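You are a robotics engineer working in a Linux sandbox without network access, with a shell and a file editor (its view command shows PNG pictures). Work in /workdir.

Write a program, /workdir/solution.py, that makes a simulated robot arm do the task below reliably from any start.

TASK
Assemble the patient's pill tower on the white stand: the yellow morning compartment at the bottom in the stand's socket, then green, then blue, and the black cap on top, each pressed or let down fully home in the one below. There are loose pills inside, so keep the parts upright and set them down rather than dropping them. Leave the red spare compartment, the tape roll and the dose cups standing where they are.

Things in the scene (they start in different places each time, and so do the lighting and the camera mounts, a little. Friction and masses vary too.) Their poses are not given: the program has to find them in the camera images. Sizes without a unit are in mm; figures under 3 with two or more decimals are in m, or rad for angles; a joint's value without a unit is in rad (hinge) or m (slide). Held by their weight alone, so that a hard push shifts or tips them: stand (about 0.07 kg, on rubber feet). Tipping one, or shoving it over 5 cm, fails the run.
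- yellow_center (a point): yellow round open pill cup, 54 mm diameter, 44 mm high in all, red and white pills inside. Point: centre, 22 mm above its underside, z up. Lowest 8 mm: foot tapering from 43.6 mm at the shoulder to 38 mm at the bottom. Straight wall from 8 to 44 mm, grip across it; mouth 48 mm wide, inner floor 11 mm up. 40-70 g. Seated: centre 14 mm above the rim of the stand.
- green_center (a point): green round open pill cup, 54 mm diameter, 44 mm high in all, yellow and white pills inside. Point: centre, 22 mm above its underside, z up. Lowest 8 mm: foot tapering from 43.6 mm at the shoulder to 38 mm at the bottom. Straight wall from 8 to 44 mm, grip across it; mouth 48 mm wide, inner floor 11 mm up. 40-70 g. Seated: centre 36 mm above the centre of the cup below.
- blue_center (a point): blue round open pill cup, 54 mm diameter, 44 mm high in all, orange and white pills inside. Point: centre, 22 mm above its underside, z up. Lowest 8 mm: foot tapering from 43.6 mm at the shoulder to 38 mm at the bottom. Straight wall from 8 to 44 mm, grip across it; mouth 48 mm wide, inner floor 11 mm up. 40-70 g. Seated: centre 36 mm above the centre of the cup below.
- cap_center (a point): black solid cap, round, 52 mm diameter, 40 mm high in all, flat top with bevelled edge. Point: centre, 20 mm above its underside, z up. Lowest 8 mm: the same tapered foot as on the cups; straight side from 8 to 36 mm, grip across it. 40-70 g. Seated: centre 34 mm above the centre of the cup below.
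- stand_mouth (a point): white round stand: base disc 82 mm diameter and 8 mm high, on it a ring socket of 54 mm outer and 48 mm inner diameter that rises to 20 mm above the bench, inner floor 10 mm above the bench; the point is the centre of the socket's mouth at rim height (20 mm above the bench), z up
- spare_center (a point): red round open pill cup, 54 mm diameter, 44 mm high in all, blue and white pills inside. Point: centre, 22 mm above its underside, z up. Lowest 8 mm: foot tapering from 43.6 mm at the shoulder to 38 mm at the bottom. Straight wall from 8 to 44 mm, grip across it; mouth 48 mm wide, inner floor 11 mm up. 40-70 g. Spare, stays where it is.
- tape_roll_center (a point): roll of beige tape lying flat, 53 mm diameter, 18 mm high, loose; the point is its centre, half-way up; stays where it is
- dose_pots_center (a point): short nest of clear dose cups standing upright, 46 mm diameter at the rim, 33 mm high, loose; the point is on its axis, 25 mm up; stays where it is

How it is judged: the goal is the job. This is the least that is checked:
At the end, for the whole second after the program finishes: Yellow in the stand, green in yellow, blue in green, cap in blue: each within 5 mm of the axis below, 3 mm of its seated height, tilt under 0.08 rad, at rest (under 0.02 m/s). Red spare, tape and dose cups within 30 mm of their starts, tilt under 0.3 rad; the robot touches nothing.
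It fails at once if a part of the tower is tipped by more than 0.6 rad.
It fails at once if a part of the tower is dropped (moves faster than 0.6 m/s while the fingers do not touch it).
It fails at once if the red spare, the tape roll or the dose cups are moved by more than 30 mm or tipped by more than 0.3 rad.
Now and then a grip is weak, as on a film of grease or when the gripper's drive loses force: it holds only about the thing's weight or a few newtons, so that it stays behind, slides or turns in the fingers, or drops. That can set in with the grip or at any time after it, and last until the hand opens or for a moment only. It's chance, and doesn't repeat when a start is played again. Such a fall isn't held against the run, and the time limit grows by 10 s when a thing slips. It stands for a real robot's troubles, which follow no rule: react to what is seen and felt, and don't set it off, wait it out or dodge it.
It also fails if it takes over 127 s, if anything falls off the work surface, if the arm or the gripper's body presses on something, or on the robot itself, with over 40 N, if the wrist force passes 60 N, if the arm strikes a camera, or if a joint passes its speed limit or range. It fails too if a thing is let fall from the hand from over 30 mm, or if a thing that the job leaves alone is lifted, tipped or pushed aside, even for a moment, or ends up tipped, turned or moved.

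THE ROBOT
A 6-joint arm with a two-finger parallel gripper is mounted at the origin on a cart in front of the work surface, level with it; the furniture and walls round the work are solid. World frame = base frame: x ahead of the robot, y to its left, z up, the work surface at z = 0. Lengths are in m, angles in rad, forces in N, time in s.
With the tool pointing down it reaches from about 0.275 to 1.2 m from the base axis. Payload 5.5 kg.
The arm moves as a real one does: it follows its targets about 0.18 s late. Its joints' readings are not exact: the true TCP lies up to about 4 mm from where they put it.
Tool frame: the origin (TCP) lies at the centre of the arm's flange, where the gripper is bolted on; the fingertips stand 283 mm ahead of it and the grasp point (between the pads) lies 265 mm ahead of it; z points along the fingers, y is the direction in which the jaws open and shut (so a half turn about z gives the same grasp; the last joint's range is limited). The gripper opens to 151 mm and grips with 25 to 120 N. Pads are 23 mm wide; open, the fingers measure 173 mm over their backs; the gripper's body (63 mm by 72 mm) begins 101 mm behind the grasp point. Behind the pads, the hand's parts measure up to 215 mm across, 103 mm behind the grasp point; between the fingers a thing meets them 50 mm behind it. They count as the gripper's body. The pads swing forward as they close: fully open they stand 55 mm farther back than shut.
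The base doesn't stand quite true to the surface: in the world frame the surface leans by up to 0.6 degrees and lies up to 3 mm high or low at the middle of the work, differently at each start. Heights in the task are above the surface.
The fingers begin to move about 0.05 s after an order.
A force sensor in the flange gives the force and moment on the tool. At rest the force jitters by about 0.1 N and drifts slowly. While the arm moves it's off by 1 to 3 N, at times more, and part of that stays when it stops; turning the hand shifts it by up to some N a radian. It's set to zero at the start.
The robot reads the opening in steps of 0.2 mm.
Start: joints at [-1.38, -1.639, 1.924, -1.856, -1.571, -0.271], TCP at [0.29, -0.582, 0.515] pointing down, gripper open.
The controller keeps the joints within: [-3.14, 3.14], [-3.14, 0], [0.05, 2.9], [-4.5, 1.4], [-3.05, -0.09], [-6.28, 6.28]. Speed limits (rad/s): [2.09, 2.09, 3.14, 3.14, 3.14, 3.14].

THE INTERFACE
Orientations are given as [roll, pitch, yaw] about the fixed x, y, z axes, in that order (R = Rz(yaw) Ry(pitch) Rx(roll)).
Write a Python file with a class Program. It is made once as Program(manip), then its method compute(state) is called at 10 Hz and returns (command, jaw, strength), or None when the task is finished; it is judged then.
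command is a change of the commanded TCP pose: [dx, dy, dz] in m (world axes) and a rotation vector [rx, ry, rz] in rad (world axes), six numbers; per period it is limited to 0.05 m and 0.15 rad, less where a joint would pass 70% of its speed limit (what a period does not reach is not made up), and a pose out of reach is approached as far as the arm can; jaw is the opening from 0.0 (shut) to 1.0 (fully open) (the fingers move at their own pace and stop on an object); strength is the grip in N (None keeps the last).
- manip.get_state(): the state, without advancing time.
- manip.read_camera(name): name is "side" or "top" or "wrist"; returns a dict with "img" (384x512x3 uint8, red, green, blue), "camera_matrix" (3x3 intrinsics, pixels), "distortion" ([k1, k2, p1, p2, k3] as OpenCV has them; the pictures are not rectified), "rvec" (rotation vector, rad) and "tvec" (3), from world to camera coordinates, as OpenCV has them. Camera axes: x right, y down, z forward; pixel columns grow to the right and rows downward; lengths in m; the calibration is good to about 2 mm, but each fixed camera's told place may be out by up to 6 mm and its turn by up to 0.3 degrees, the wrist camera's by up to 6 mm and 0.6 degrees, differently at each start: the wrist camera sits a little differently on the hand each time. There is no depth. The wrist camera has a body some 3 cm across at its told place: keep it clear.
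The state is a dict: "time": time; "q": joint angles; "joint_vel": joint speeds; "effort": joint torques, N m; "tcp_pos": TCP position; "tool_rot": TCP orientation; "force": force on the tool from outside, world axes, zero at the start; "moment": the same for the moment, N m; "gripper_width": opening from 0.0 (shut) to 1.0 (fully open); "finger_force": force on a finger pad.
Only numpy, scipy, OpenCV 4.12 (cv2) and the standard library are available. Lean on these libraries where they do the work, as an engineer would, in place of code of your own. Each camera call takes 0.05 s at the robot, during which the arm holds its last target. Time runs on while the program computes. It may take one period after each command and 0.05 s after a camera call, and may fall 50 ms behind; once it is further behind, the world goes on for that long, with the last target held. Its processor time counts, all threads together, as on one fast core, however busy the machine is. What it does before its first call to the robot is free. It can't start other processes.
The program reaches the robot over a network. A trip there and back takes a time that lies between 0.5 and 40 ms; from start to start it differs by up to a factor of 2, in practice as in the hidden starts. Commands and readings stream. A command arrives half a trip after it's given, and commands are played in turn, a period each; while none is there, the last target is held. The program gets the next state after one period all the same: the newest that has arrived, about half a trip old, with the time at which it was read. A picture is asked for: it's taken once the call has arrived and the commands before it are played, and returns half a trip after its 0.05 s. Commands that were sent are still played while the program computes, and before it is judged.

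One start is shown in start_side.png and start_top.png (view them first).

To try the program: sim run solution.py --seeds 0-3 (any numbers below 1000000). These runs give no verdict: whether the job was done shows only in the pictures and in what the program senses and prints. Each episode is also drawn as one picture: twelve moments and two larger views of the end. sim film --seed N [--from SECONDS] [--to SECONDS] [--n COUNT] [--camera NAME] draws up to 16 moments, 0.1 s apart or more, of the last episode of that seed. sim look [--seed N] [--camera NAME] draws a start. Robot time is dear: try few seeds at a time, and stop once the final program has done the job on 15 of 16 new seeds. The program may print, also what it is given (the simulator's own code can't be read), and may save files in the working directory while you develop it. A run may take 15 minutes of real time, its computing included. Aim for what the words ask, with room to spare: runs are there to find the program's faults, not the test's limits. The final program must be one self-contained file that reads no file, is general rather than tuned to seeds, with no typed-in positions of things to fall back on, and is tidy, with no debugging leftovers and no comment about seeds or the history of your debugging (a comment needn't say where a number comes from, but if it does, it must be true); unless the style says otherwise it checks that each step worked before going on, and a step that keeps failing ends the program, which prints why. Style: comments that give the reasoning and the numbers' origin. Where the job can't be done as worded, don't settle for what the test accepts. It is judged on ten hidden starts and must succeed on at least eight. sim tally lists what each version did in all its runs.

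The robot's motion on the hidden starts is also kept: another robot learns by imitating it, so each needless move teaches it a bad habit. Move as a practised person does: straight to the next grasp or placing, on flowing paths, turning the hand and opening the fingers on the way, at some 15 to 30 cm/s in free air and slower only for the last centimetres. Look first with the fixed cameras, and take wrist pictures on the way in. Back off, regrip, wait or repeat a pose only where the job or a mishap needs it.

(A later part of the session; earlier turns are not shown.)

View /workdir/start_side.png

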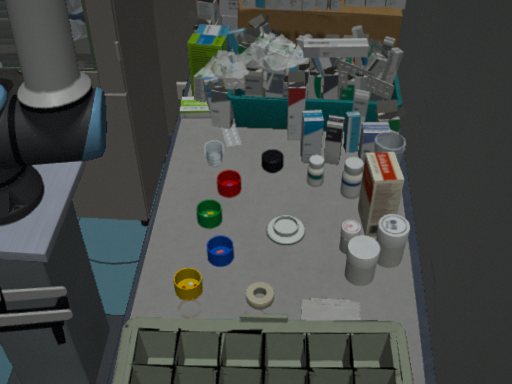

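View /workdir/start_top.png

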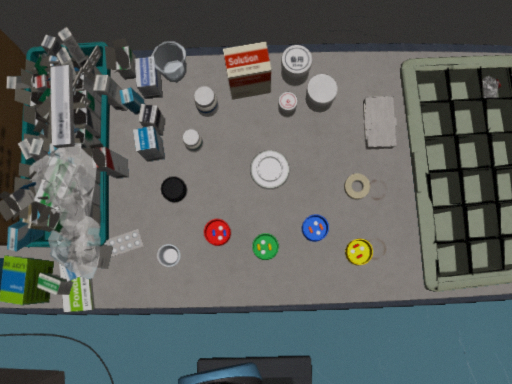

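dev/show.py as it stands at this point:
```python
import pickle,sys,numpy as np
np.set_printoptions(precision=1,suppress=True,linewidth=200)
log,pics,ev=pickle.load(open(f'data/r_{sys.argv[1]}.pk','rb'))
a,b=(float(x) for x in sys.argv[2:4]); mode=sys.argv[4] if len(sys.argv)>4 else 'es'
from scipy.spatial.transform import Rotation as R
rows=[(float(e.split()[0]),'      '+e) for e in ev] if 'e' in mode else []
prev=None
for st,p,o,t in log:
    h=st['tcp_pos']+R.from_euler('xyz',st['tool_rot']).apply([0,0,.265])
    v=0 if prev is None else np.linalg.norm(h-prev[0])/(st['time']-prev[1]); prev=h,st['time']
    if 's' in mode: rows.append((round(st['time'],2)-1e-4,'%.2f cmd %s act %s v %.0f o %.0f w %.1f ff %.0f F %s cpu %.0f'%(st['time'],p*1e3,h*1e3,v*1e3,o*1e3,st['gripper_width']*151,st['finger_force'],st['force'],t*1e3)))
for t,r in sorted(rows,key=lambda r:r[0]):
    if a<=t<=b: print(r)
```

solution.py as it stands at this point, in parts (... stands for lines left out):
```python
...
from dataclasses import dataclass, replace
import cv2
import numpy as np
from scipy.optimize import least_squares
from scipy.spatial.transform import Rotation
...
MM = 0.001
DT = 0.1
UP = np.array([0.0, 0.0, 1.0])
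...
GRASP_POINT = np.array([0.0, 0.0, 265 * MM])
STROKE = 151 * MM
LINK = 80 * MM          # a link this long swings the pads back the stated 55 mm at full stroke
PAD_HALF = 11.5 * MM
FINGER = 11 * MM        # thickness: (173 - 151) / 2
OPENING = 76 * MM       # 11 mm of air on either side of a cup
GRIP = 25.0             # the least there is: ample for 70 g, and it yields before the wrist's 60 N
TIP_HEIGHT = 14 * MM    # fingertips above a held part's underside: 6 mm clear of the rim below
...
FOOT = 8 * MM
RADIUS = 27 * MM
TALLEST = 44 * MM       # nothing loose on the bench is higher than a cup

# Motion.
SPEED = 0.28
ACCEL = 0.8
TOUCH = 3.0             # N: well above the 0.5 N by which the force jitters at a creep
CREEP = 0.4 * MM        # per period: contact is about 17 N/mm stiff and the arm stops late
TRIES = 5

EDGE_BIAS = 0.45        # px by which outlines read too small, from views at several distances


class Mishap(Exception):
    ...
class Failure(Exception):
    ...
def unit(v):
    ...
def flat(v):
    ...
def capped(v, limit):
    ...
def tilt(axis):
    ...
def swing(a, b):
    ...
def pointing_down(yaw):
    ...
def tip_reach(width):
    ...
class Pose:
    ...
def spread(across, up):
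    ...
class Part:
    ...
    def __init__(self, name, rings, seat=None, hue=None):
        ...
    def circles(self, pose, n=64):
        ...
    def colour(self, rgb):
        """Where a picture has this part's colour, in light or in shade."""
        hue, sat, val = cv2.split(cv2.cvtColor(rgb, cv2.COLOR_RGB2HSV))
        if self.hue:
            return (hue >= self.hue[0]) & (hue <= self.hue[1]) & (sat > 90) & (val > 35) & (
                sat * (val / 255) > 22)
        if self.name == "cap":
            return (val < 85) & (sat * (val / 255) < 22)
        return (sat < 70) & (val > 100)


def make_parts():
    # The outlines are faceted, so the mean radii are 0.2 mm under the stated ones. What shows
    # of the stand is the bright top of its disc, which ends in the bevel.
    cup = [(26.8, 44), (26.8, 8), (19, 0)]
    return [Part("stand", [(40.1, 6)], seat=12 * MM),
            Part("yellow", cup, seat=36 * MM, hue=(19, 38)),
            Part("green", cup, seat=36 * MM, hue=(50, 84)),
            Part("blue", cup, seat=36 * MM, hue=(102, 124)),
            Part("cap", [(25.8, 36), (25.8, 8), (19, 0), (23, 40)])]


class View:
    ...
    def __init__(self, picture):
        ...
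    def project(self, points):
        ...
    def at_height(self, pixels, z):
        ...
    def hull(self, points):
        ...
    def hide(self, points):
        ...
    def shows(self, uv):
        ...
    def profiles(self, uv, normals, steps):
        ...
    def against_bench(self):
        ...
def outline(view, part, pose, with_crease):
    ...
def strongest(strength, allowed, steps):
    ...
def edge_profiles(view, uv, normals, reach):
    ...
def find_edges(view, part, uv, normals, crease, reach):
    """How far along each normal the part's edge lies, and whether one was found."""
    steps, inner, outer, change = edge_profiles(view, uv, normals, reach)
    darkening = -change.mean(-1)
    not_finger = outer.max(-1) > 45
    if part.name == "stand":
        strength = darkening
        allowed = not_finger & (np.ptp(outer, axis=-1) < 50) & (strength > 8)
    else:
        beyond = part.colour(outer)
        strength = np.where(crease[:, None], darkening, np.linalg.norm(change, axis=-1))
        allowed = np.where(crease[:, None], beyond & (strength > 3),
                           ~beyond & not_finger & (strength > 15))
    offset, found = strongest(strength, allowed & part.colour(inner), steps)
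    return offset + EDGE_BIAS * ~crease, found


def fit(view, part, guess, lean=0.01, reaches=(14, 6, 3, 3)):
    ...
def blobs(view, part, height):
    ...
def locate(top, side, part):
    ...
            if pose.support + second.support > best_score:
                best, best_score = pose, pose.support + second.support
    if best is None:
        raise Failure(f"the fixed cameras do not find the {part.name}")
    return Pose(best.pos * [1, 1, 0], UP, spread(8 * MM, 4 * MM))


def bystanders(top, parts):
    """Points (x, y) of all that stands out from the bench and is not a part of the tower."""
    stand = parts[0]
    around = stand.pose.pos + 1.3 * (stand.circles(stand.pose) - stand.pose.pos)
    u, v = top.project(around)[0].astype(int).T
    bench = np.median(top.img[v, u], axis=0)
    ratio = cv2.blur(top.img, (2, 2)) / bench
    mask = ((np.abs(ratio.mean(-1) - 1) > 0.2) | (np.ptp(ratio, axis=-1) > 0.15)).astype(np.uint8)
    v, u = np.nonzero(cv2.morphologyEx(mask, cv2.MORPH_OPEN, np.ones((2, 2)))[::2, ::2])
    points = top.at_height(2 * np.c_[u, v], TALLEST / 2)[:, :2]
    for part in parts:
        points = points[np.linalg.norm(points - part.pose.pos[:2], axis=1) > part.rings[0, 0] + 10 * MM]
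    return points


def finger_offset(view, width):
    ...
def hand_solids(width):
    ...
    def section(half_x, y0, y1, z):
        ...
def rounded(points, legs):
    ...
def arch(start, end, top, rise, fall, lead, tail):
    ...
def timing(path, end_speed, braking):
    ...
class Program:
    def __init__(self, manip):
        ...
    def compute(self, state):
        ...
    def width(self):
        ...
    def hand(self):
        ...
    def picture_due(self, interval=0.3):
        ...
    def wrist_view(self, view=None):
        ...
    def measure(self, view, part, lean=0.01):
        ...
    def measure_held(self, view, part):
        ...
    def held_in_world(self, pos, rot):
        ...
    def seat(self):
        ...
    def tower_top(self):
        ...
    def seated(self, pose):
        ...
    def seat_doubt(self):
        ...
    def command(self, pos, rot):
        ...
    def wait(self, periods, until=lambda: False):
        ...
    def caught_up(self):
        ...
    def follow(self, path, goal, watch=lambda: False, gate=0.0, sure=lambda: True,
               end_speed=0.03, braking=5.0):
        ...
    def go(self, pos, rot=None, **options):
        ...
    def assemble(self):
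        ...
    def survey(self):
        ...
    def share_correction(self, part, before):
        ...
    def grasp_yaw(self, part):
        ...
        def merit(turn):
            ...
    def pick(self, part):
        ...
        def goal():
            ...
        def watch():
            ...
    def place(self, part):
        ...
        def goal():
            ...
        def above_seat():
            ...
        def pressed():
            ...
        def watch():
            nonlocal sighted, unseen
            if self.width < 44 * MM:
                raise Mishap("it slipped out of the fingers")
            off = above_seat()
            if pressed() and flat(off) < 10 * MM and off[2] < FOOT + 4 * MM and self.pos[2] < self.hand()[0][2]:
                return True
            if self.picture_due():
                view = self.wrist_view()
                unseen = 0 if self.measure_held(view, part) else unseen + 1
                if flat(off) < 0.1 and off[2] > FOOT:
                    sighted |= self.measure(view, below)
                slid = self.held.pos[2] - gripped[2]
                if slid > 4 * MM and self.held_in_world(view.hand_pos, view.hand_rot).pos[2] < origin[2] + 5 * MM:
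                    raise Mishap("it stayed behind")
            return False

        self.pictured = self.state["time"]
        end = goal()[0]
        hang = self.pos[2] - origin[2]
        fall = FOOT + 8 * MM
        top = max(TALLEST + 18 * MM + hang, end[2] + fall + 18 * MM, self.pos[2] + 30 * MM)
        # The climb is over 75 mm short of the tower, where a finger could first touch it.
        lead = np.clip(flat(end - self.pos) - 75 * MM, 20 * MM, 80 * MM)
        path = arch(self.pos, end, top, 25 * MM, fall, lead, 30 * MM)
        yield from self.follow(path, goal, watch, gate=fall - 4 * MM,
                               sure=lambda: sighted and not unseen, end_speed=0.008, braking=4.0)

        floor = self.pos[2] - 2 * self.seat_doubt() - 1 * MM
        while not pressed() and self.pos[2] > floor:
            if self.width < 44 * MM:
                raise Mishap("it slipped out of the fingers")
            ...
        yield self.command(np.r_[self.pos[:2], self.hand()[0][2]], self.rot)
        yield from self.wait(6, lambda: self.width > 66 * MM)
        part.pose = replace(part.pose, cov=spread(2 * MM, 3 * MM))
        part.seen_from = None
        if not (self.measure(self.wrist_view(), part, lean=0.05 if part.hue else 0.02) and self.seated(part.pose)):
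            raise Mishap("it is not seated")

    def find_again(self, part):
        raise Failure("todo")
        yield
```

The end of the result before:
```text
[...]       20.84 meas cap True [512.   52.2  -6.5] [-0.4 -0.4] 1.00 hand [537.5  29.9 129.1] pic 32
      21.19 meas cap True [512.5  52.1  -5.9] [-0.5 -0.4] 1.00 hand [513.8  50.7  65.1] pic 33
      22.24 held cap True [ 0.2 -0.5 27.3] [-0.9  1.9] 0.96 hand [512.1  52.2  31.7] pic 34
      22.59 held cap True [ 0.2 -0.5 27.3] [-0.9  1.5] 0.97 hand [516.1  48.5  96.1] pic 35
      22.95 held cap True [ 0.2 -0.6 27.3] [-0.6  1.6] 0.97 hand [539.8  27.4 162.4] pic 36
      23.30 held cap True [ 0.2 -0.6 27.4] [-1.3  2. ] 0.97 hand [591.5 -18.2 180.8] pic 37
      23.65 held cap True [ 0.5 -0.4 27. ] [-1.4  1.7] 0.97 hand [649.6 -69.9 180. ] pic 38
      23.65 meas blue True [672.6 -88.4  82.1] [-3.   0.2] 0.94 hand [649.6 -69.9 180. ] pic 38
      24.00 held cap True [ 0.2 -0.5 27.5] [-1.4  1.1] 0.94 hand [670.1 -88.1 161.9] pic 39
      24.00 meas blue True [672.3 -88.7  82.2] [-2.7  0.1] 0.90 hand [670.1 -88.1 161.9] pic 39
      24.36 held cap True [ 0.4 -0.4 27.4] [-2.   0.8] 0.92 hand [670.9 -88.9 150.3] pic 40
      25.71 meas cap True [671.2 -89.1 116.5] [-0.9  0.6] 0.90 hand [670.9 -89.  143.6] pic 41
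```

```bash
cd /workdir; python3 dev/show.py 326670 6.5 8.6 s; python3 - <<'E'
s=open('solution.py').read()
s=s.replace('''[(25.8, 36), (25.8, 8), (19, 0), (23, 40)]''','''[(25.6, 36), (25.6, 8), (19, 0), (23, 40)]''')
s=s.replace('''def bystanders(''','''def search(view, part, floors):
    """The best fit of a part that may have come to rest in any attitude on one of the floors."""
    lying = [np.array([np.cos(a), np.sin(a), 0.0]) for a in np.arange(8) * np.pi / 4]
    bench, best, best_score = floors[0], None, 0.65
    for floor, axes in [(bench, [UP, -UP, *lying]), *[(z, [UP]) for z in floors[1:]]]:
        for centre in blobs(view, part, floor + part.height / 2):
            for axis in axes:
                guess = Pose(centre - part.height / 2 * axis, axis, spread(15 * MM, 8 * MM))
                pose = fit(view, part, guess, lean=0.2, reaches=(14, 10, 6, 3, 3))
                sunk = max(bench - 3 * MM - part.circles(pose)[..., 2].min(), 0)
                score = pose.support - 0.04 * sunk / MM - 0.02 * tilt(pose.axis)
                if score > best_score:
                    best, best_score = pose, score
    return best


def bystanders(''')
s=s[:s.index('    def find_again')]+'''    def find_again(self, part):
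        """Open the hand and find where the part has come to rest."""
        self.opening, self.held = OPENING, None
        yield from self.wait(6, lambda: self.width > 66 * MM)
        floors = [self.parts[0].pose.pos[2], self.seat()[2] + FOOT / 2, TALLEST - FOOT / 2]
        hover = self.tower_top() + TALLEST + 30 * MM
        last = None
        for look in range(14):
            pose = search(self.wrist_view(), part, floors)
            print("look", look, pose and (np.round(pose.pos * 1e3), np.round(pose.axis, 2), pose.support))
            if pose and last and np.linalg.norm(pose.pos - last.pos) < 2 * MM:
                part.pose, part.seen_from = replace(pose, cov=spread(2 * MM, 2 * MM)), self.hand()[0]
                if tilt(pose.axis) > 0.6:
                    raise Failure(f"the {part.name} part has fallen over")
                return
            last = pose
            if pose is None:
                for camera in ("side", "top"):
                    pose = pose or search(View(self.manip.read_camera(camera)), part, floors)
                print("fixed", pose and (np.round(pose.pos * 1e3), np.round(pose.axis, 2), pose.support))
                end = np.r_[pose.pos[:2], hover] if pose else self.pos + [-30 * MM, 0, 50 * MM]
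                rot = pointing_down(self.yaw)
                yield from self.follow(arch(self.pos, end, max(hover, end[2]), 50 * MM, 0, 30 * MM, 30 * MM), lambda: (end, rot))
            yield from self.wait(2)
        raise Failure(f"the {part.name} part is not to be found")
'''
s=s.replace('sighted |= self.measure(view, below)','sighted |= self.measure(view, below, lean=0.003)')
s=s.replace('CREEP = 0.4','CREEP = 0.6').replace('end_speed=0.008, braking=4.0','end_speed=0.012, braking=4.0')
open('solution.py','w').write(s)
E
python3 dev/mk.py; sim run dev/run.py --seeds 4-11
```

```text
6.55 cmd [669.9 -87.   39.9] act [669.9 -86.6  48.8] v 49 o 0 w 54.6 ff 11 F [-2.1  0.4 -1.1] cpu 0
6.65 cmd [669.9 -87.1  38.7] act [669.8 -86.8  44.7] v 40 o 0 w 54.6 ff 11 F [-1.5  0.9 -0.8] cpu 15
6.81 cmd [669.9 -87.2  37.7] act [669.8 -86.9  40.7] v 25 o 0 w 54.6 ff 11 F [-1.9  0.6 -0.7] cpu 1
6.91 cmd [669.9 -87.2  37.7] act [669.9 -87.   39.5] v 13 o 0 w 54.6 ff 11 F [-1.8  0.1 -0.8] cpu 0
7.01 cmd [669.9 -87.2  37.3] act [669.9 -87.1  38.4] v 10 o 0 w 54.6 ff 11 F [-1.9 -0.  -1.1] cpu 0
7.11 cmd [669.9 -87.2  36.9] act [669.9 -87.1  37.9] v 6 o 0 w 54.6 ff 11 F [-2.  -0.2 -0.7] cpu 0
7.21 cmd [669.9 -87.2  36.5] act [669.9 -87.1  37.5] v 4 o 0 w 54.6 ff 11 F [-1.7  0.2 -0.7] cpu 0
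7.31 cmd [669.9 -87.2  36.1] act [669.9 -87.2  37.1] v 4 o 0 w 54.6 ff 11 F [-1.9 -0.5 -1.2] cpu 0
7.41 cmd [669.9 -87.2  35.7] act [669.9 -87.2  36.8] v 3 o 0 w 54.6 ff 11 F [-2.1  0.4  0.6] cpu 0
7.51 cmd [669.9 -87.2  35.3] act [670.  -87.2  36.4] v 3 o 0 w 54.6 ff 11 F [-2.1 -0.1  0.3] cpu 0
7.61 cmd [669.9 -87.2  34.9] act [670.  -87.2  36. ] v 4 o 0 w 54.6 ff 11 F [-1.8 -0.1  0.8] cpu 0
7.71 cmd [669.9 -87.2  34.5] act [670.  -87.2  35.6] v 4 o 0 w 54.6 ff 11 F [-1.8  0.1  1.2] cpu 0
7.81 cmd [669.9 -87.2  34.1] act [670.  -87.2  35.2] v 4 o 0 w 54.6 ff 11 F [-2.1 -0.3  0.8] cpu 0
7.91 cmd [669.9 -87.2  33.7] act [670.  -87.2  34.8] v 4 o 0 w 54.6 ff 10 F [-1.6 -0.1  0.6] cpu 0
8.01 cmd [669.9 -87.2  33.3] act [670.  -87.2  34.4] v 5 o 0 w 53.4 ff 5 F [-1.6 -0.1 -0.6] cpu 0
8.11 cmd [669.9 -87.2  32.9] act [670.  -87.2  34. ] v 4 o 0 w 53.0 ff 9 F [-1.5 -0.   1. ] cpu 0
8.21 cmd [669.9 -87.2  32.5] act [670.  -87.2  33.6] v 4 o 0 w 52.7 ff 11 F [-2.2 -0.2  1. ] cpu 0
8.31 cmd [669.9 -87.2  33.3] act [670.1 -87.2  33.3] v 3 o 76 w 52.7 ff 13 F [-2.6  0.5  4.3] cpu 0
8.41 cmd [669.9 -87.2  33.3] act [670.1 -87.2  33. ] v 3 o 76 w 59.2 ff 0 F [-1.5 -0.6 -0.5] cpu 0
8.51 cmd [669.9 -87.2  37.3] act [669.9 -87.2  33. ] v 2 o 76 w 74.8 ff 0 F [-1.8 -0.5 -0.5] cpu 8
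seed 4: ran (24.56 s, 0.1 s of it while the program computed)
  peaks (forces smoothed over 0.04 s; joint_speed as a share of its limit): {'wrist_N': 11.5, 'joint_speed': 0.28}
  printed:
    6.4 seated True [ 0.8 -0.5  1.1] tilt 0.005
    11.8 seated True [ 0.5 -0.4 -0. ] tilt 0.009
    16.6 seated True [ 1.  -0.5  0.5] tilt 0.008
    22.4 seated True [-0.1 -0.5 -1.5] tilt 0.015
    The tower is complete.
    id 276365 mount [-0.9  0.6  2.8] pics 38
seed 5: ran (24.93 s, 0.08 s of it while the program computed)
  peaks (forces smoothed over 0.04 s; joint_speed as a share of its limit): {'wrist_N': 12.78, 'joint_speed': 0.27}
  printed:
    7.6 seated True [ 1.5 -0.3 -0.8] tilt 0.014
    12.2 seated True [ 0.6 -0.2  2. ] tilt 0.010
    17.2 seated True [ 1.  -0.3  0. ] tilt 0.011
    22.8 seated True [ 0.5 -0.8 -0.9] tilt 0.010
    The tower is complete.
    id 306733 mount [3.1 2.2 1. ] pics 38
seed 6: ran (24.84 s, 0.11 s of it while the program computed)
  peaks (forces smoothed over 0.04 s; joint_speed as a share of its limit): {'wrist_N': 13.71, 'joint_speed': 0.27}
  printed:
    6.1 seated True [ 0.4 -0.4  1.2] tilt 0.005
    11.8 seated True [ 0.8 -0.2  0.1] tilt 0.004
    17.4 seated True [ 0.8 -0.4 -0. ] tilt 0.003
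    22.7 seated True [-0.1 -0.3 -1.2] tilt 0.021
    The tower is complete.
    id 617343 mount [-0.7  2.3 -6.5] pics 39
seed 7: ran (23.82 s, 0.1 s of it while the program computed)
  peaks (forces smoothed over 0.04 s; joint_speed as a share of its limit): {'wrist_N': 12.54, 'joint_speed': 0.23}
  printed:
    6.0 seated True [ 0.9 -0.7  1.2] tilt 0.002
    10.6 seated True [ 1.1 -0.1  1.1] tilt 0.005
    16.1 seated True [ 0.8 -0.4  0.1] tilt 0.009
    21.7 seated True [-0.  -0.2 -0.9] tilt 0.012
    The tower is complete.
    id 563332 mount [-1.2 -0.8 -3.5] pics 37
seed 8: ran (24.22 s, 0.08 s of it while the program computed)
  peaks (forces smoothed over 0.04 s; joint_speed as a share of its limit): {'wrist_N': 11.25, 'joint_speed': 0.22}
  printed:
    5.7 seated True [ 0.4 -0.4  2.5] tilt 0.012
    11.8 seated True [ 0.8 -0.5 -1. ] tilt 0.012
    16.8 seated True [ 1.  -0.4 -0.2] tilt 0.014
    22.1 seated True [-0.3 -0.  -0.6] tilt 0.013
    The tower is complete.
    id 363256 mount [-2.6 -1.  -3.2] pics 39
seed 9: ran (25.17 s, 0.09 s of it while the program computed)
  peaks (forces smoothed over 0.04 s; joint_speed as a share of its limit): {'wrist_N': 11.4, 'joint_speed': 0.28}
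  printed:
    6.7 seated True [ 2.  -0.8  1.6] tilt 0.026
    12.7 seated True [ 1.1 -0.5  0.5] tilt 0.013
    17.7 seated True [ 0.8 -0.6 -0.3] tilt 0.017
    23.0 seated True [-0.5 -0.2 -0.7] tilt 0.004
    The tower is complete.
    id 296900 mount [-0.3  3.3 -3.1] pics 40
seed 10: ran (23.86 s, 0.09 s of it while the program computed)
  peaks (forces smoothed over 0.04 s; joint_speed as a share of its limit): {'wrist_N': 12.17, 'joint_speed': 0.26}
  printed:
    6.2 seated True [ 2.3 -1.   2.4] tilt 0.019
    11.2 seated True [ 0.5 -0.4 -1. ] tilt 0.004
    16.4 seated True [ 0.8 -0.6  0.3] tilt 0.007
    21.7 seated True [-0.2 -0.5 -1.4] tilt 0.011
    The tower is complete.
    id 437464 mount [-4.2 -3.4  0.4] pics 40
seed 11: ran (22.86 s, 0.08 s of it while the program computed)
  peaks (forces smoothed over 0.04 s; joint_speed as a share of its limit): {'wrist_N': 12.2, 'joint_speed': 0.24}
  printed:
    6.0 seated True [ 0.6 -0.2  2. ] tilt 0.018
    10.6 seated True [ 0.7 -0.5  1.3] tilt 0.018
    15.4 seated True [ 0.7 -0.3  1.1] tilt 0.022
    20.7 seated True [ 0.2 -0.3 -0.8] tilt 0.014
    The tower is complete.
    id 429385 mount [-5.7  3.  -0.1] pics 38
seed 4 drawn, picture: /workdir/pics/film_20_4.png
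seed 5 drawn, picture: /workdir/pics/film_20_5.png
seed 6 drawn, picture: /workdir/pics/film_20_6.png
seed 7 drawn, picture: /workdir/pics/film_20_7.png
seed 8 drawn, picture: /workdir/pics/film_20_8.png
seed 9 drawn, picture: /workdir/pics/film_20_9.png
seed 10 drawn, picture: /workdir/pics/film_20_10.png
seed 11 drawn, picture: /workdir/pics/film_20_11.png
8 run
```

```bash
cd /workdir; cat > dev/weak.py <<'E'
import pickle,sys,glob,os,numpy as np
fs=sorted(glob.glob('data/r_*'),key=os.path.getmtime)[-int(sys.argv[1]):]
for f in fs:
    log,pics,ev=pickle.load(open(f,'rb')); segs=[];cur=[]
    for st,p,o,t in log:
        if o==0: cur.append(st['finger_force'])
        elif cur: segs.append(cur);cur=[]
    z={}
    for e in ev:
        if ' held ' in e: z.setdefault(e.split()[2],[]).append(float(e[e.index('[')+1:e.index(']')].split()[2]))
    print(f[7:-3],[('%.0f'%min(c[4:] or [-1]),sum(x<20 for x in c[4:])) for c in segs],{k:round(max(v)-min(v),1) for k,v in z.items()},'unseen',[e.split()[:3] for e in ev if 'False' in e and ' held ' in e])
E
python3 dev/weak.py 12; python3 dev/show.py 437464 4 11.5 e; python3 dev/show.py 296900 4 13 e;  python3 dev/show.py 306733 5 13 e
```

```text
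337254 [('26', 0), ('26', 0), ('26', 0), ('26', 0)] {'yellow': 0.1, 'green': 0.7, 'blue': 0.4, 'cap': 0.1} unseen []
283458 [('26', 0), ('26', 0), ('26', 0), ('20', 0)] {'yellow': 0.6, 'green': 0.8, 'blue': 0.2, 'cap': 0.3} unseen []
223004 [('26', 0), ('26', 0), ('26', 0), ('26', 0)] {'yellow': 0.1, 'green': 0.5, 'blue': 0.6, 'cap': 2.9} unseen []
326670 [('5', 35), ('26', 0), ('26', 0), ('26', 0)] {'yellow': 0.5, 'green': 0.8, 'blue': 0.4, 'cap': 0.5} unseen []
563332 [('26', 0), ('29', 0), ('26', 0), ('26', 0)] {'yellow': 0.3, 'green': 0.4, 'blue': 0.9, 'cap': 0.4} unseen []
276365 [('26', 0), ('26', 0), ('26', 0), ('26', 0)] {'yellow': 0.2, 'green': 0.4, 'blue': 0.2, 'cap': 0.3} unseen []
617343 [('26', 0), ('26', 0), ('26', 0), ('26', 0)] {'yellow': 0.0, 'green': 0.1, 'blue': 0.2, 'cap': 0.4} unseen []
306733 [('26', 0), ('26', 0), ('26', 0), ('26', 0)] {'yellow': 0.9, 'green': 0.4, 'blue': 0.6, 'cap': 0.2} unseen []
363256 [('26', 0), ('26', 0), ('26', 0), ('26', 0)] {'yellow': 0.0, 'green': 0.7, 'blue': 0.4, 'cap': 0.2} unseen []
437464 [('26', 0), ('26', 0), ('26', 0), ('26', 0)] {'yellow': 0.5, 'green': 0.2, 'blue': 0.5, 'cap': 0.4} unseen []
429385 [('26', 0), ('26', 0), ('26', 0), ('26', 0)] {'yellow': 1.1, 'green': 0.6, 'blue': 0.6, 'cap': 0.1} unseen []
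296900 [('26', 0), ('26', 0), ('23', 0), ('4', 1)] {'yellow': 0.7, 'green': 0.8, 'blue': 0.7, 'cap': 0.4} unseen []
      4.21 held yellow True [ 0.3 -0.3 27.9] [0.8 0.9] 0.96 hand [ 549.1 -162.1   89.5] pic 8
      4.56 held yellow True [ 0.5 -0.4 27.8] [0.6 1.1] 1.00 hand [ 605.9 -111.9   88. ] pic 9
      4.56 meas stand True [630.5 -92.6  -1.1] [ 0.1 -0. ] 1.00 hand [ 605.9 -111.9   88. ] pic 9
      4.91 held yellow True [ 0.4 -0.3 27.8] [0.7 0.9] 1.00 hand [628.  -93.8  63.7] pic 10
      4.91 meas stand True [630.9 -92.8  -1.4] [ 0.1 -0. ] 1.00 hand [628.  -93.8  63.7] pic 10
      5.26 held yellow True [ 0.  -0.7 28.3] [1.1 1.7] 0.94 hand [630.2 -93.   46.2] pic 11
      6.21 meas yellow True [633.3 -93.8  13. ] [-1.9 -0.2] 0.88 hand [630.7 -93.3  38.9] pic 12
      7.06 meas green True [ 600.3 -242.1   -1.3] [ 0.5 -0.4] 0.96 hand [ 620.1 -142.6   85.8] pic 13
      7.42 meas green True [ 599.7 -241.7   -0.8] [ 0.4 -0.5] 0.99 hand [ 605.7 -216.3   79.1] pic 14
      8.67 held green True [-0.5 -0.3 28.1] [0.5 0.7] 1.00 hand [ 599.4 -241.4   36.8] pic 15
      9.02 held green True [-0.5 -0.3 28. ] [0.4 0.7] 1.00 hand [ 603.1 -228.9   87. ] pic 16
      9.37 held green True [-0.4 -0.4 27.9] [0.3 1. ] 0.83 hand [ 617.4 -166.9  111.3] pic 17
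      9.37 meas yellow True [632.5 -94.5  14.3] [-1.7 -0.1] 0.85 hand [ 617.4 -166.9  111.3] pic 17
      9.72 held green True [-0.5 -0.3 28.1] [0.5 0.7] 0.98 hand [ 630.5 -104.6  106.7] pic 18
      9.72 meas yellow True [633.2 -94.   13.4] [-1.6 -0.1] 1.00 hand [ 630.5 -104.6  106.7] pic 18
      10.07 held green True [-0.5 -0.3 28.1] [0.4 0.7] 0.98 hand [632.7 -94.7  87.7] pic 19
      10.07 meas yellow True [633.3 -93.7  12.9] [-1.6 -0.1] 1.00 hand [632.7 -94.7  87.7] pic 19
      11.22 meas green True [633.3 -94.2  47.9] [ 0.1 -0.4] 0.96 hand [633.2 -94.2  75.1] pic 20
      4.20 held yellow True [-0.2  0.4 27.3] [-0.4 -0.9] 1.00 hand [499.1 -51.5  73.8] pic 6
      4.55 held yellow True [-0.2  0.3 27.3] [-0.4 -0.8] 1.00 hand [570.9 -67.4  89.2] pic 7
      4.55 meas stand True [665.1 -88.4  -2.1] [-0. -0.] 1.00 hand [570.9 -67.4  89.2] pic 7
      4.91 held yellow True [-0.2  0.3 27.4] [-0.5 -0.9] 1.00 hand [641.3 -83.   86.6] pic 8
      4.91 meas stand True [664.6 -88.8  -2.1] [-0. -0.] 1.00 hand [641.3 -83.   86.6] pic 8
      5.26 held yellow True [-0.2  0.3 27.4] [-0.5 -0.6] 1.00 hand [663.8 -88.1  60.1] pic 9
      5.26 meas stand True [664.2 -88.7  -2. ] [-0.  0.] 1.00 hand [663.8 -88.1  60.1] pic 9
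      5.61 held yellow True [-0.8 -0.  28. ] [ 0.2 -0.1] 0.90 hand [664.4 -88.5  44.4] pic 10
      6.66 meas yellow True [666.2 -89.5  11.6] [-2.1  1.5] 0.96 hand [664.8 -88.8  37.4] pic 11
      8.02 meas green True [475.4 149.7  -2.3] [ 0.4 -0.8] 0.73 hand [550.   56.4  85.2] pic 12
      8.37 meas green True [476.1 150.1  -3.4] [-0.1 -0.4] 0.83 hand [498.9 121.   78.2] pic 13
      9.72 held green True [ 1.   0.1 26.5] [-0.7 -0.4] 1.00 hand [476.4 149.5  48.6] pic 14
      10.07 held green True [ 1.1  0.1 26.5] [-0.8 -0.3] 1.00 hand [493.6 127.6  96.5] pic 15
      10.42 held green True [ 1.   0.1 26.5] [-0.7 -0.3] 0.99 hand [541.7  66.9 109.5] pic 16
      10.78 held green True [ 1.1  0.1 26.3] [-0.7 -0.3] 1.00 hand [592.4   2.8 109.8] pic 17
      11.12 held green True [ 1.1  0.2 26.4] [-0.9 -0.5] 1.00 hand [642.4 -60.4 109.1] pic 18
      11.12 meas yellow True [666.4 -90.2  10.3] [-1.9  1.5] 0.96 hand [642.4 -60.4 109.1] pic 18
      11.47 held green True [ 1.   0.1 26.6] [-0.6 -0.3] 1.00 hand [663.5 -87.8  91.6] pic 19
      11.47 meas yellow True [666.  -89.8  10.2] [-1.7  1.4] 0.98 hand [663.5 -87.8  91.6] pic 19
      11.82 held green True [ 0.4 -0.1 27.1] [-0.  -0.1] 0.96 hand [664.4 -89.1  77.6] pic 20
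      12.68 meas green True [666.5 -89.8  46.7] [-0.9  0.9] 0.90 hand [664.8 -89.3  72.5] pic 21
      5.34 held yellow True [ 0.5  0.  27. ] [0.3 0.4] 0.99 hand [612.7  22.8  89.4] pic 7
      5.34 meas stand True [616.  -57.6  -0.7] [0.1 0.1] 1.00 hand [612.7  22.8  89.4] pic 7
      5.69 held yellow True [ 0.1 -0.1 27.9] [0.3 0.5] 0.99 hand [615.3 -42.3  82.8] pic 8
      5.69 meas stand True [ 6.161e+02 -5.790e+01 -5.000e-01] [0.1 0.1] 1.00 hand [615.3 -42.3  82.8] pic 8
      6.05 held yellow True [ 0.1 -0.2 27.9] [0.2 0.5] 0.99 hand [615.8 -57.4  56.6] pic 9
      6.05 meas stand True [ 6.162e+02 -5.790e+01 -3.000e-01] [0.1 0.1] 1.00 hand [615.8 -57.4  56.6] pic 9
      7.60 meas yellow True [617.8 -58.2  10.9] [-1.2 -0.5] 0.96 hand [616.1 -58.1  37.5] pic 10
      8.45 meas green True [512.4  50.6  -1.7] [ 0.8 -0.8] 0.87 hand [582.9 -22.2  83.9] pic 11
      8.80 meas green True [512.9  50.6  -1.8] [ 0.4 -0.7] 0.98 hand [530.2  32.7  77.1] pic 12
      10.05 held green True [ 0.3 -0.1 27.4] [-0.2  0.4] 1.00 hand [512.6  50.6  35.8] pic 13
      10.40 held green True [ 0.3 -0.1 27.4] [-0.3  0.5] 1.00 hand [522.2  40.8  84.9] pic 14
      10.76 held green True [ 0.3 -0.1 27.6] [-0.3  0.3] 1.00 hand [566.4  -5.1 108.9] pic 15
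      10.76 meas yellow True [617.7 -58.7   9.3] [-1.1 -0.5] 1.00 hand [566.4  -5.1 108.9] pic 15
      11.11 held green True [ 0.1 -0.2 27.8] [-0.1  0.5] 0.97 hand [609.9 -51.1 102.6] pic 16
      11.11 meas yellow True [617.1 -58.4   9. ] [-0.7 -0.5] 1.00 hand [609.9 -51.1 102.6] pic 16
      11.46 held green True [ 0.2 -0.2 27.8] [-0.1  0.4] 1.00 hand [616.5 -58.6  82.7] pic 17
      11.46 meas yellow True [617.  -58.4   8.7] [-0.7 -0.5] 1.00 hand [616.5 -58.6  82.7] pic 17
      12.21 meas green True [617.4 -58.8  46.7] [-1.  -0.4] 0.92 hand [616.6 -58.7  72.9] pic 18
      12.86 meas blue False [ 518.2 -137.6   -1.1] [0. 0.] 0.00 hand [608.8 -65.5 114.1] pic 19
```

```bash
cd /workdir; cat > dev/ov.py <<'E'
import sys,pickle,re; sys.path.insert(0,'.')
from solution import *
def setup(i):
    log,pics,ev=pickle.load(open(f'data/r_{i}.pk','rb'))
    class M:
        read_camera=lambda s,n:[p[1] for p in pics if p[0]==n][0]
    p=Program(M());p.compute(log[0][0]);return p,log,pics,ev
def draw(v,part,pose,S=5,W=80):
    P,N,c=outline(v,part,pose,True);uv=v.project(P)[0];o,f=find_edges(v,part,uv,N,c,3);f&=v.shows(uv)
    c0=uv[:90].mean(0).round()-W
    im=cv2.warpAffine(v.img,np.array([[S,0,-c0[0]*S],[0,S,-c0[1]*S]],float),(2*W*S,2*W*S),flags=cv2.INTER_CUBIC)
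    for u,n,d,k in zip(uv,N,o,f):
        cv2.circle(im,tuple(((u-c0)*S).astype(int)),1,(0,0,255),-1)
        if k: cv2.circle(im,tuple(((u+d*n-c0)*S).astype(int)),2,(255,0,255),-1)
    return im
if __name__=='__main__':
  ims=[]
  for a in sys.argv[1:]:
    i,k,name=a.split(':');p,log,pics,ev=setup(i);k=int(k);p.state=pics[k][2];v=p.wrist_view(View(pics[k][1]))
    part=[q for q in p.parts if q.name==name][0]
    pose=fit(v,part,Pose(v.hand_pos-[0,0,.0275],UP,spread(.003,.003)),lean=.05);print(a,(pose.pos-v.hand_pos)*1e3,pose.axis,pose.support)
    ims.append(draw(v,part,pose))
  cv2.imwrite('pics/o.png',np.vstack([np.hstack(ims[i:i+2]) for i in range(0,len(ims),2)])[...,::-1])
E
python3 dev/ov.py 437464:12:yellow 296900:11:yellow 296900:20:green 296900:21:green
```

View /workdir/pics/o.png

```text
437464:12:yellow [  2.43399161  -0.46006716 -26.04958614] [-0.01643806 -0.00178048  0.9998633 ] 0.875
296900:11:yellow [  1.43749882  -0.78900702 -25.66513054] [-0.02205643  0.01531092  0.99963948] 0.9642857142857143
296900:20:green [ 4.06491985e-01  2.64607262e-02 -2.71476945e+01] [2.98518112e-04 7.73112356e-04 9.99999657e-01] 0.9558823529411765
296900:21:green [  1.70813706  -0.53187671 -25.75418128] [-0.00948173  0.00847308  0.99991915] 0.9107142857142857
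```

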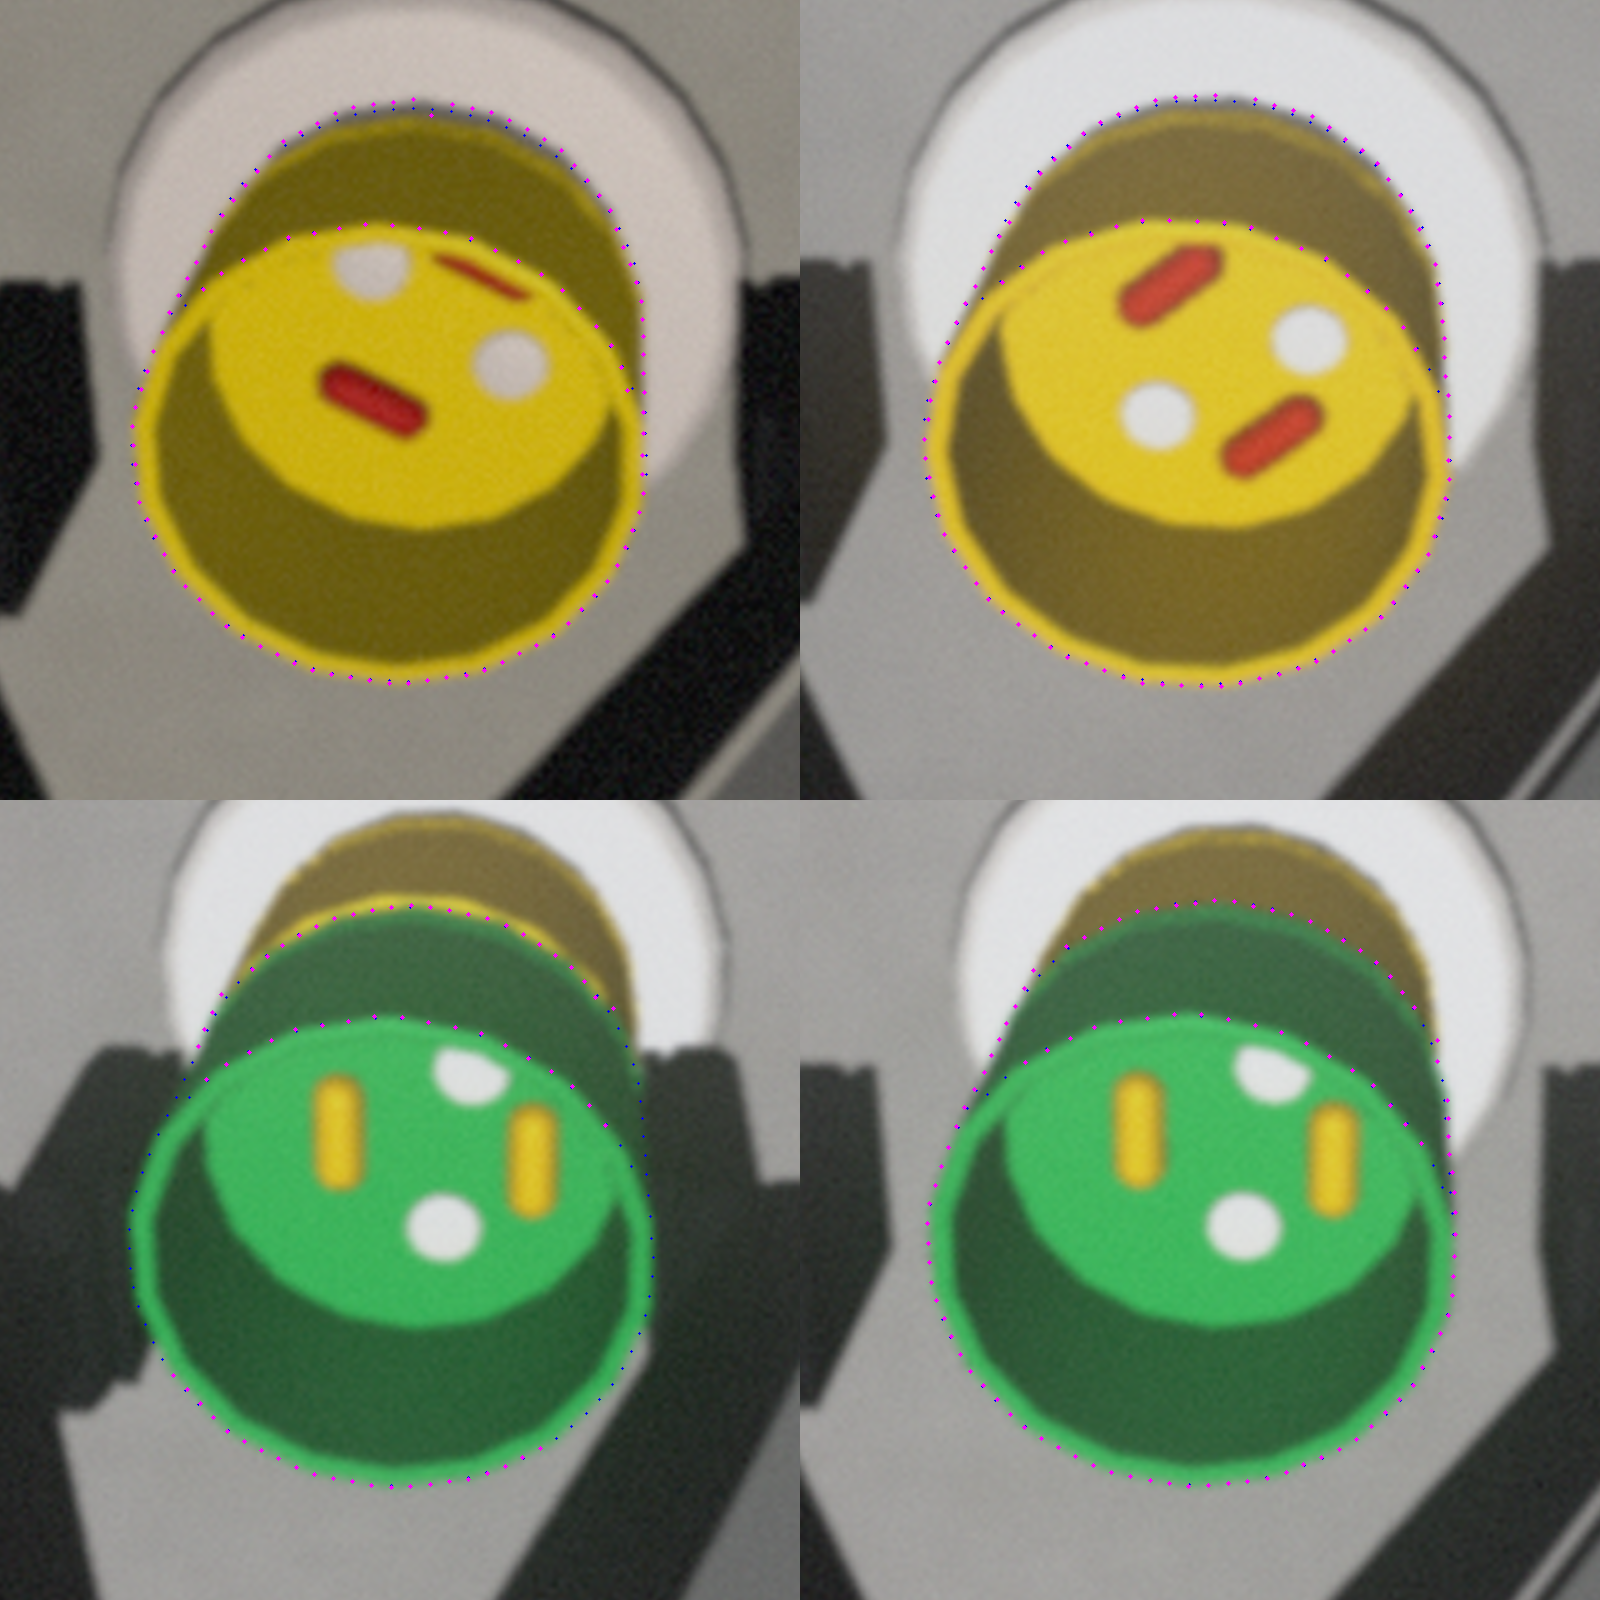

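```bash
cd /workdir; python3 - <<'E'
s=open('solution.py').read()
s=s.replace('''        strength = np.where(crease[:, None], darkening, np.linalg.norm(change, axis=-1))
''','''        if part.hue:    # by colour alone, or the grey socket under a cup would pass for its wall
            change = change + darkening[..., None]
        strength = np.where(crease[:, None], darkening, np.linalg.norm(change, axis=-1))
''').replace('not_finger & (strength > 15)','not_finger & (strength > 9)').replace('(sat > 90)','(sat > 70)')
open('solution.py','w').write(s)
E
cat > dev/replay.py <<'E'
import sys,glob,os; sys.path.insert(0,'dev'); from ov import *
import solution
np.set_printoptions(precision=2,suppress=True,linewidth=200)
if len(sys.argv)>1: solution.EDGE_BIAS=float(sys.argv[1])
post={};sc={};capv=[];benchv=[];sup={};bz={}
for f in sorted(glob.glob('data/r_*')):
    p,log,pics,ev=setup(f[7:-3]);N={q.name:q for q in p.parts};H={};done=set();seen={}
    for e in ev:
        w=e.split();name=w[2];k=int(w[-1]);vec=np.array(e[e.index('[')+1:e.index(']')].split(),float)/1e3
        if w[3]!='True' or name=='stand':continue
        p.state=pics[k][2];v=p.wrist_view(View(pics[k][1]));part=N[name]
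        if w[1]=='held':
            r=fit(v,part,Pose(v.hand_pos+v.hand_rot.apply(vec),UP,spread(.002,.005)),lean=.03);H.setdefault(name,[]).append(r.pos-v.hand_pos);sup.setdefault('held '+name,[]).append(r.support)
            if name=='cap':
                m=np.zeros_like(v.hidden);cv2.fillConvexPoly(m,v.hull(part.circles(r)).astype('i4'),1);m=cv2.erode(m,np.ones((7,7)))
                capv.append(np.percentile(v.img.max(-1)[m>0],97));benchv.append(np.percentile(v.img.max(-1)[:180],25))
        elif name in H and name not in done:
            done.add(name);r=fit(v,part,Pose(vec,UP,spread(.002,.003)),lean=.05 if part.hue else .02)
            post.setdefault(name,[]).append(np.r_[(r.pos-v.hand_pos-np.median(H[name],0))*1e3,r.axis[:2]*100]);sup.setdefault('post '+name,[]).append(r.support)
            sc.setdefault(name,[]).append((seen[name]-(first+np.median(H[name],0)))[2]*1e3)
        elif name not in H:
            r=fit(v,part,Pose(vec,UP,spread(.008,.005)));seen[name]=r.pos;sup.setdefault('pick '+name,[]).append(r.support);bz.setdefault(name,{})[f]=r.pos[2]*1e3
            first=[st['tcp_pos']-[0,0,.265] for st,_,o,_ in log if st['time']>float(w[0]) and st['finger_force']>5][0]
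for k in post: print(k,'post-held',np.mean(post[k],0),np.std(post[k],0),'far-near z %.2f %.2f'%(np.mean(sc[k]),np.std(sc[k])),'bench z %.2f'%np.mean(list(bz[k].values())))
print({k:round(min(v),2) for k,v in sup.items()});print('cap V',max(capv),'bench',min(benchv),max(np.array(capv)/benchv))
E
python3 dev/replay.py; python3 dev/replay.py 0.3
```

```text
yellow post-held [ 0.6  -0.45  0.91 -0.34  0.32] [0.2  0.11 0.99 0.49 0.8 ] far-near z 0.84 0.61 bench z -0.67
green post-held [ 0.59 -0.41  0.68 -0.42  0.49] [0.23 0.12 0.18 0.53 0.73] far-near z 0.07 0.54 bench z -1.66
blue post-held [ 1.04 -0.61  1.05 -1.05  0.62] [0.13 0.07 0.16 0.54 0.71] far-near z 0.53 0.77 bench z -0.31
cap post-held [-0.04 -0.42  0.17  0.75  0.48] [0.24 0.21 0.78 0.68 0.49] far-near z -0.15 1.05 bench z -1.82
{'pick yellow': np.float64(0.68), 'held yellow': np.float64(0.86), 'post yellow': np.float64(0.94), 'pick green': np.float64(0.63), 'held green': np.float64(0.83), 'post green': np.float64(0.91), 'pick blue': np.float64(0.67), 'held blue': np.float64(0.83), 'post blue': np.float64(0.93), 'pick cap': np.float64(0.73), 'held cap': np.float64(0.76), 'post cap': np.float64(0.79)}
cap V 67.0 bench 144.0 0.37714285714285717
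yellow post-held [ 0.6  -0.43  0.9  -0.17  0.26] [0.2  0.09 1.01 0.5  0.81] far-near z 0.50 0.59 bench z -1.64
green post-held [ 0.59 -0.4   0.66 -0.24  0.45] [0.22 0.12 0.19 0.52 0.73] far-near z -0.21 0.55 bench z -2.55
blue post-held [ 1.04 -0.6   1.03 -0.87  0.57] [0.13 0.08 0.16 0.54 0.72] far-near z 0.10 0.81 bench z -1.35
cap post-held [-0.03 -0.42  0.18  0.95  0.44] [0.24 0.2  0.78 0.7  0.5 ] far-near z -0.60 1.05 bench z -2.98
{'pick yellow': np.float64(0.69), 'held yellow': np.float64(0.84), 'post yellow': np.float64(0.94), 'pick green': np.float64(0.63), 'held green': np.float64(0.83), 'post green': np.float64(0.92), 'pick blue': np.float64(0.67), 'held blue': np.float64(0.83), 'post blue': np.float64(0.93), 'pick cap': np.float64(0.73), 'held cap': np.float64(0.77), 'post cap': np.float64(0.8)}
cap V 67.0 bench 144.0 0.37714285714285717
```

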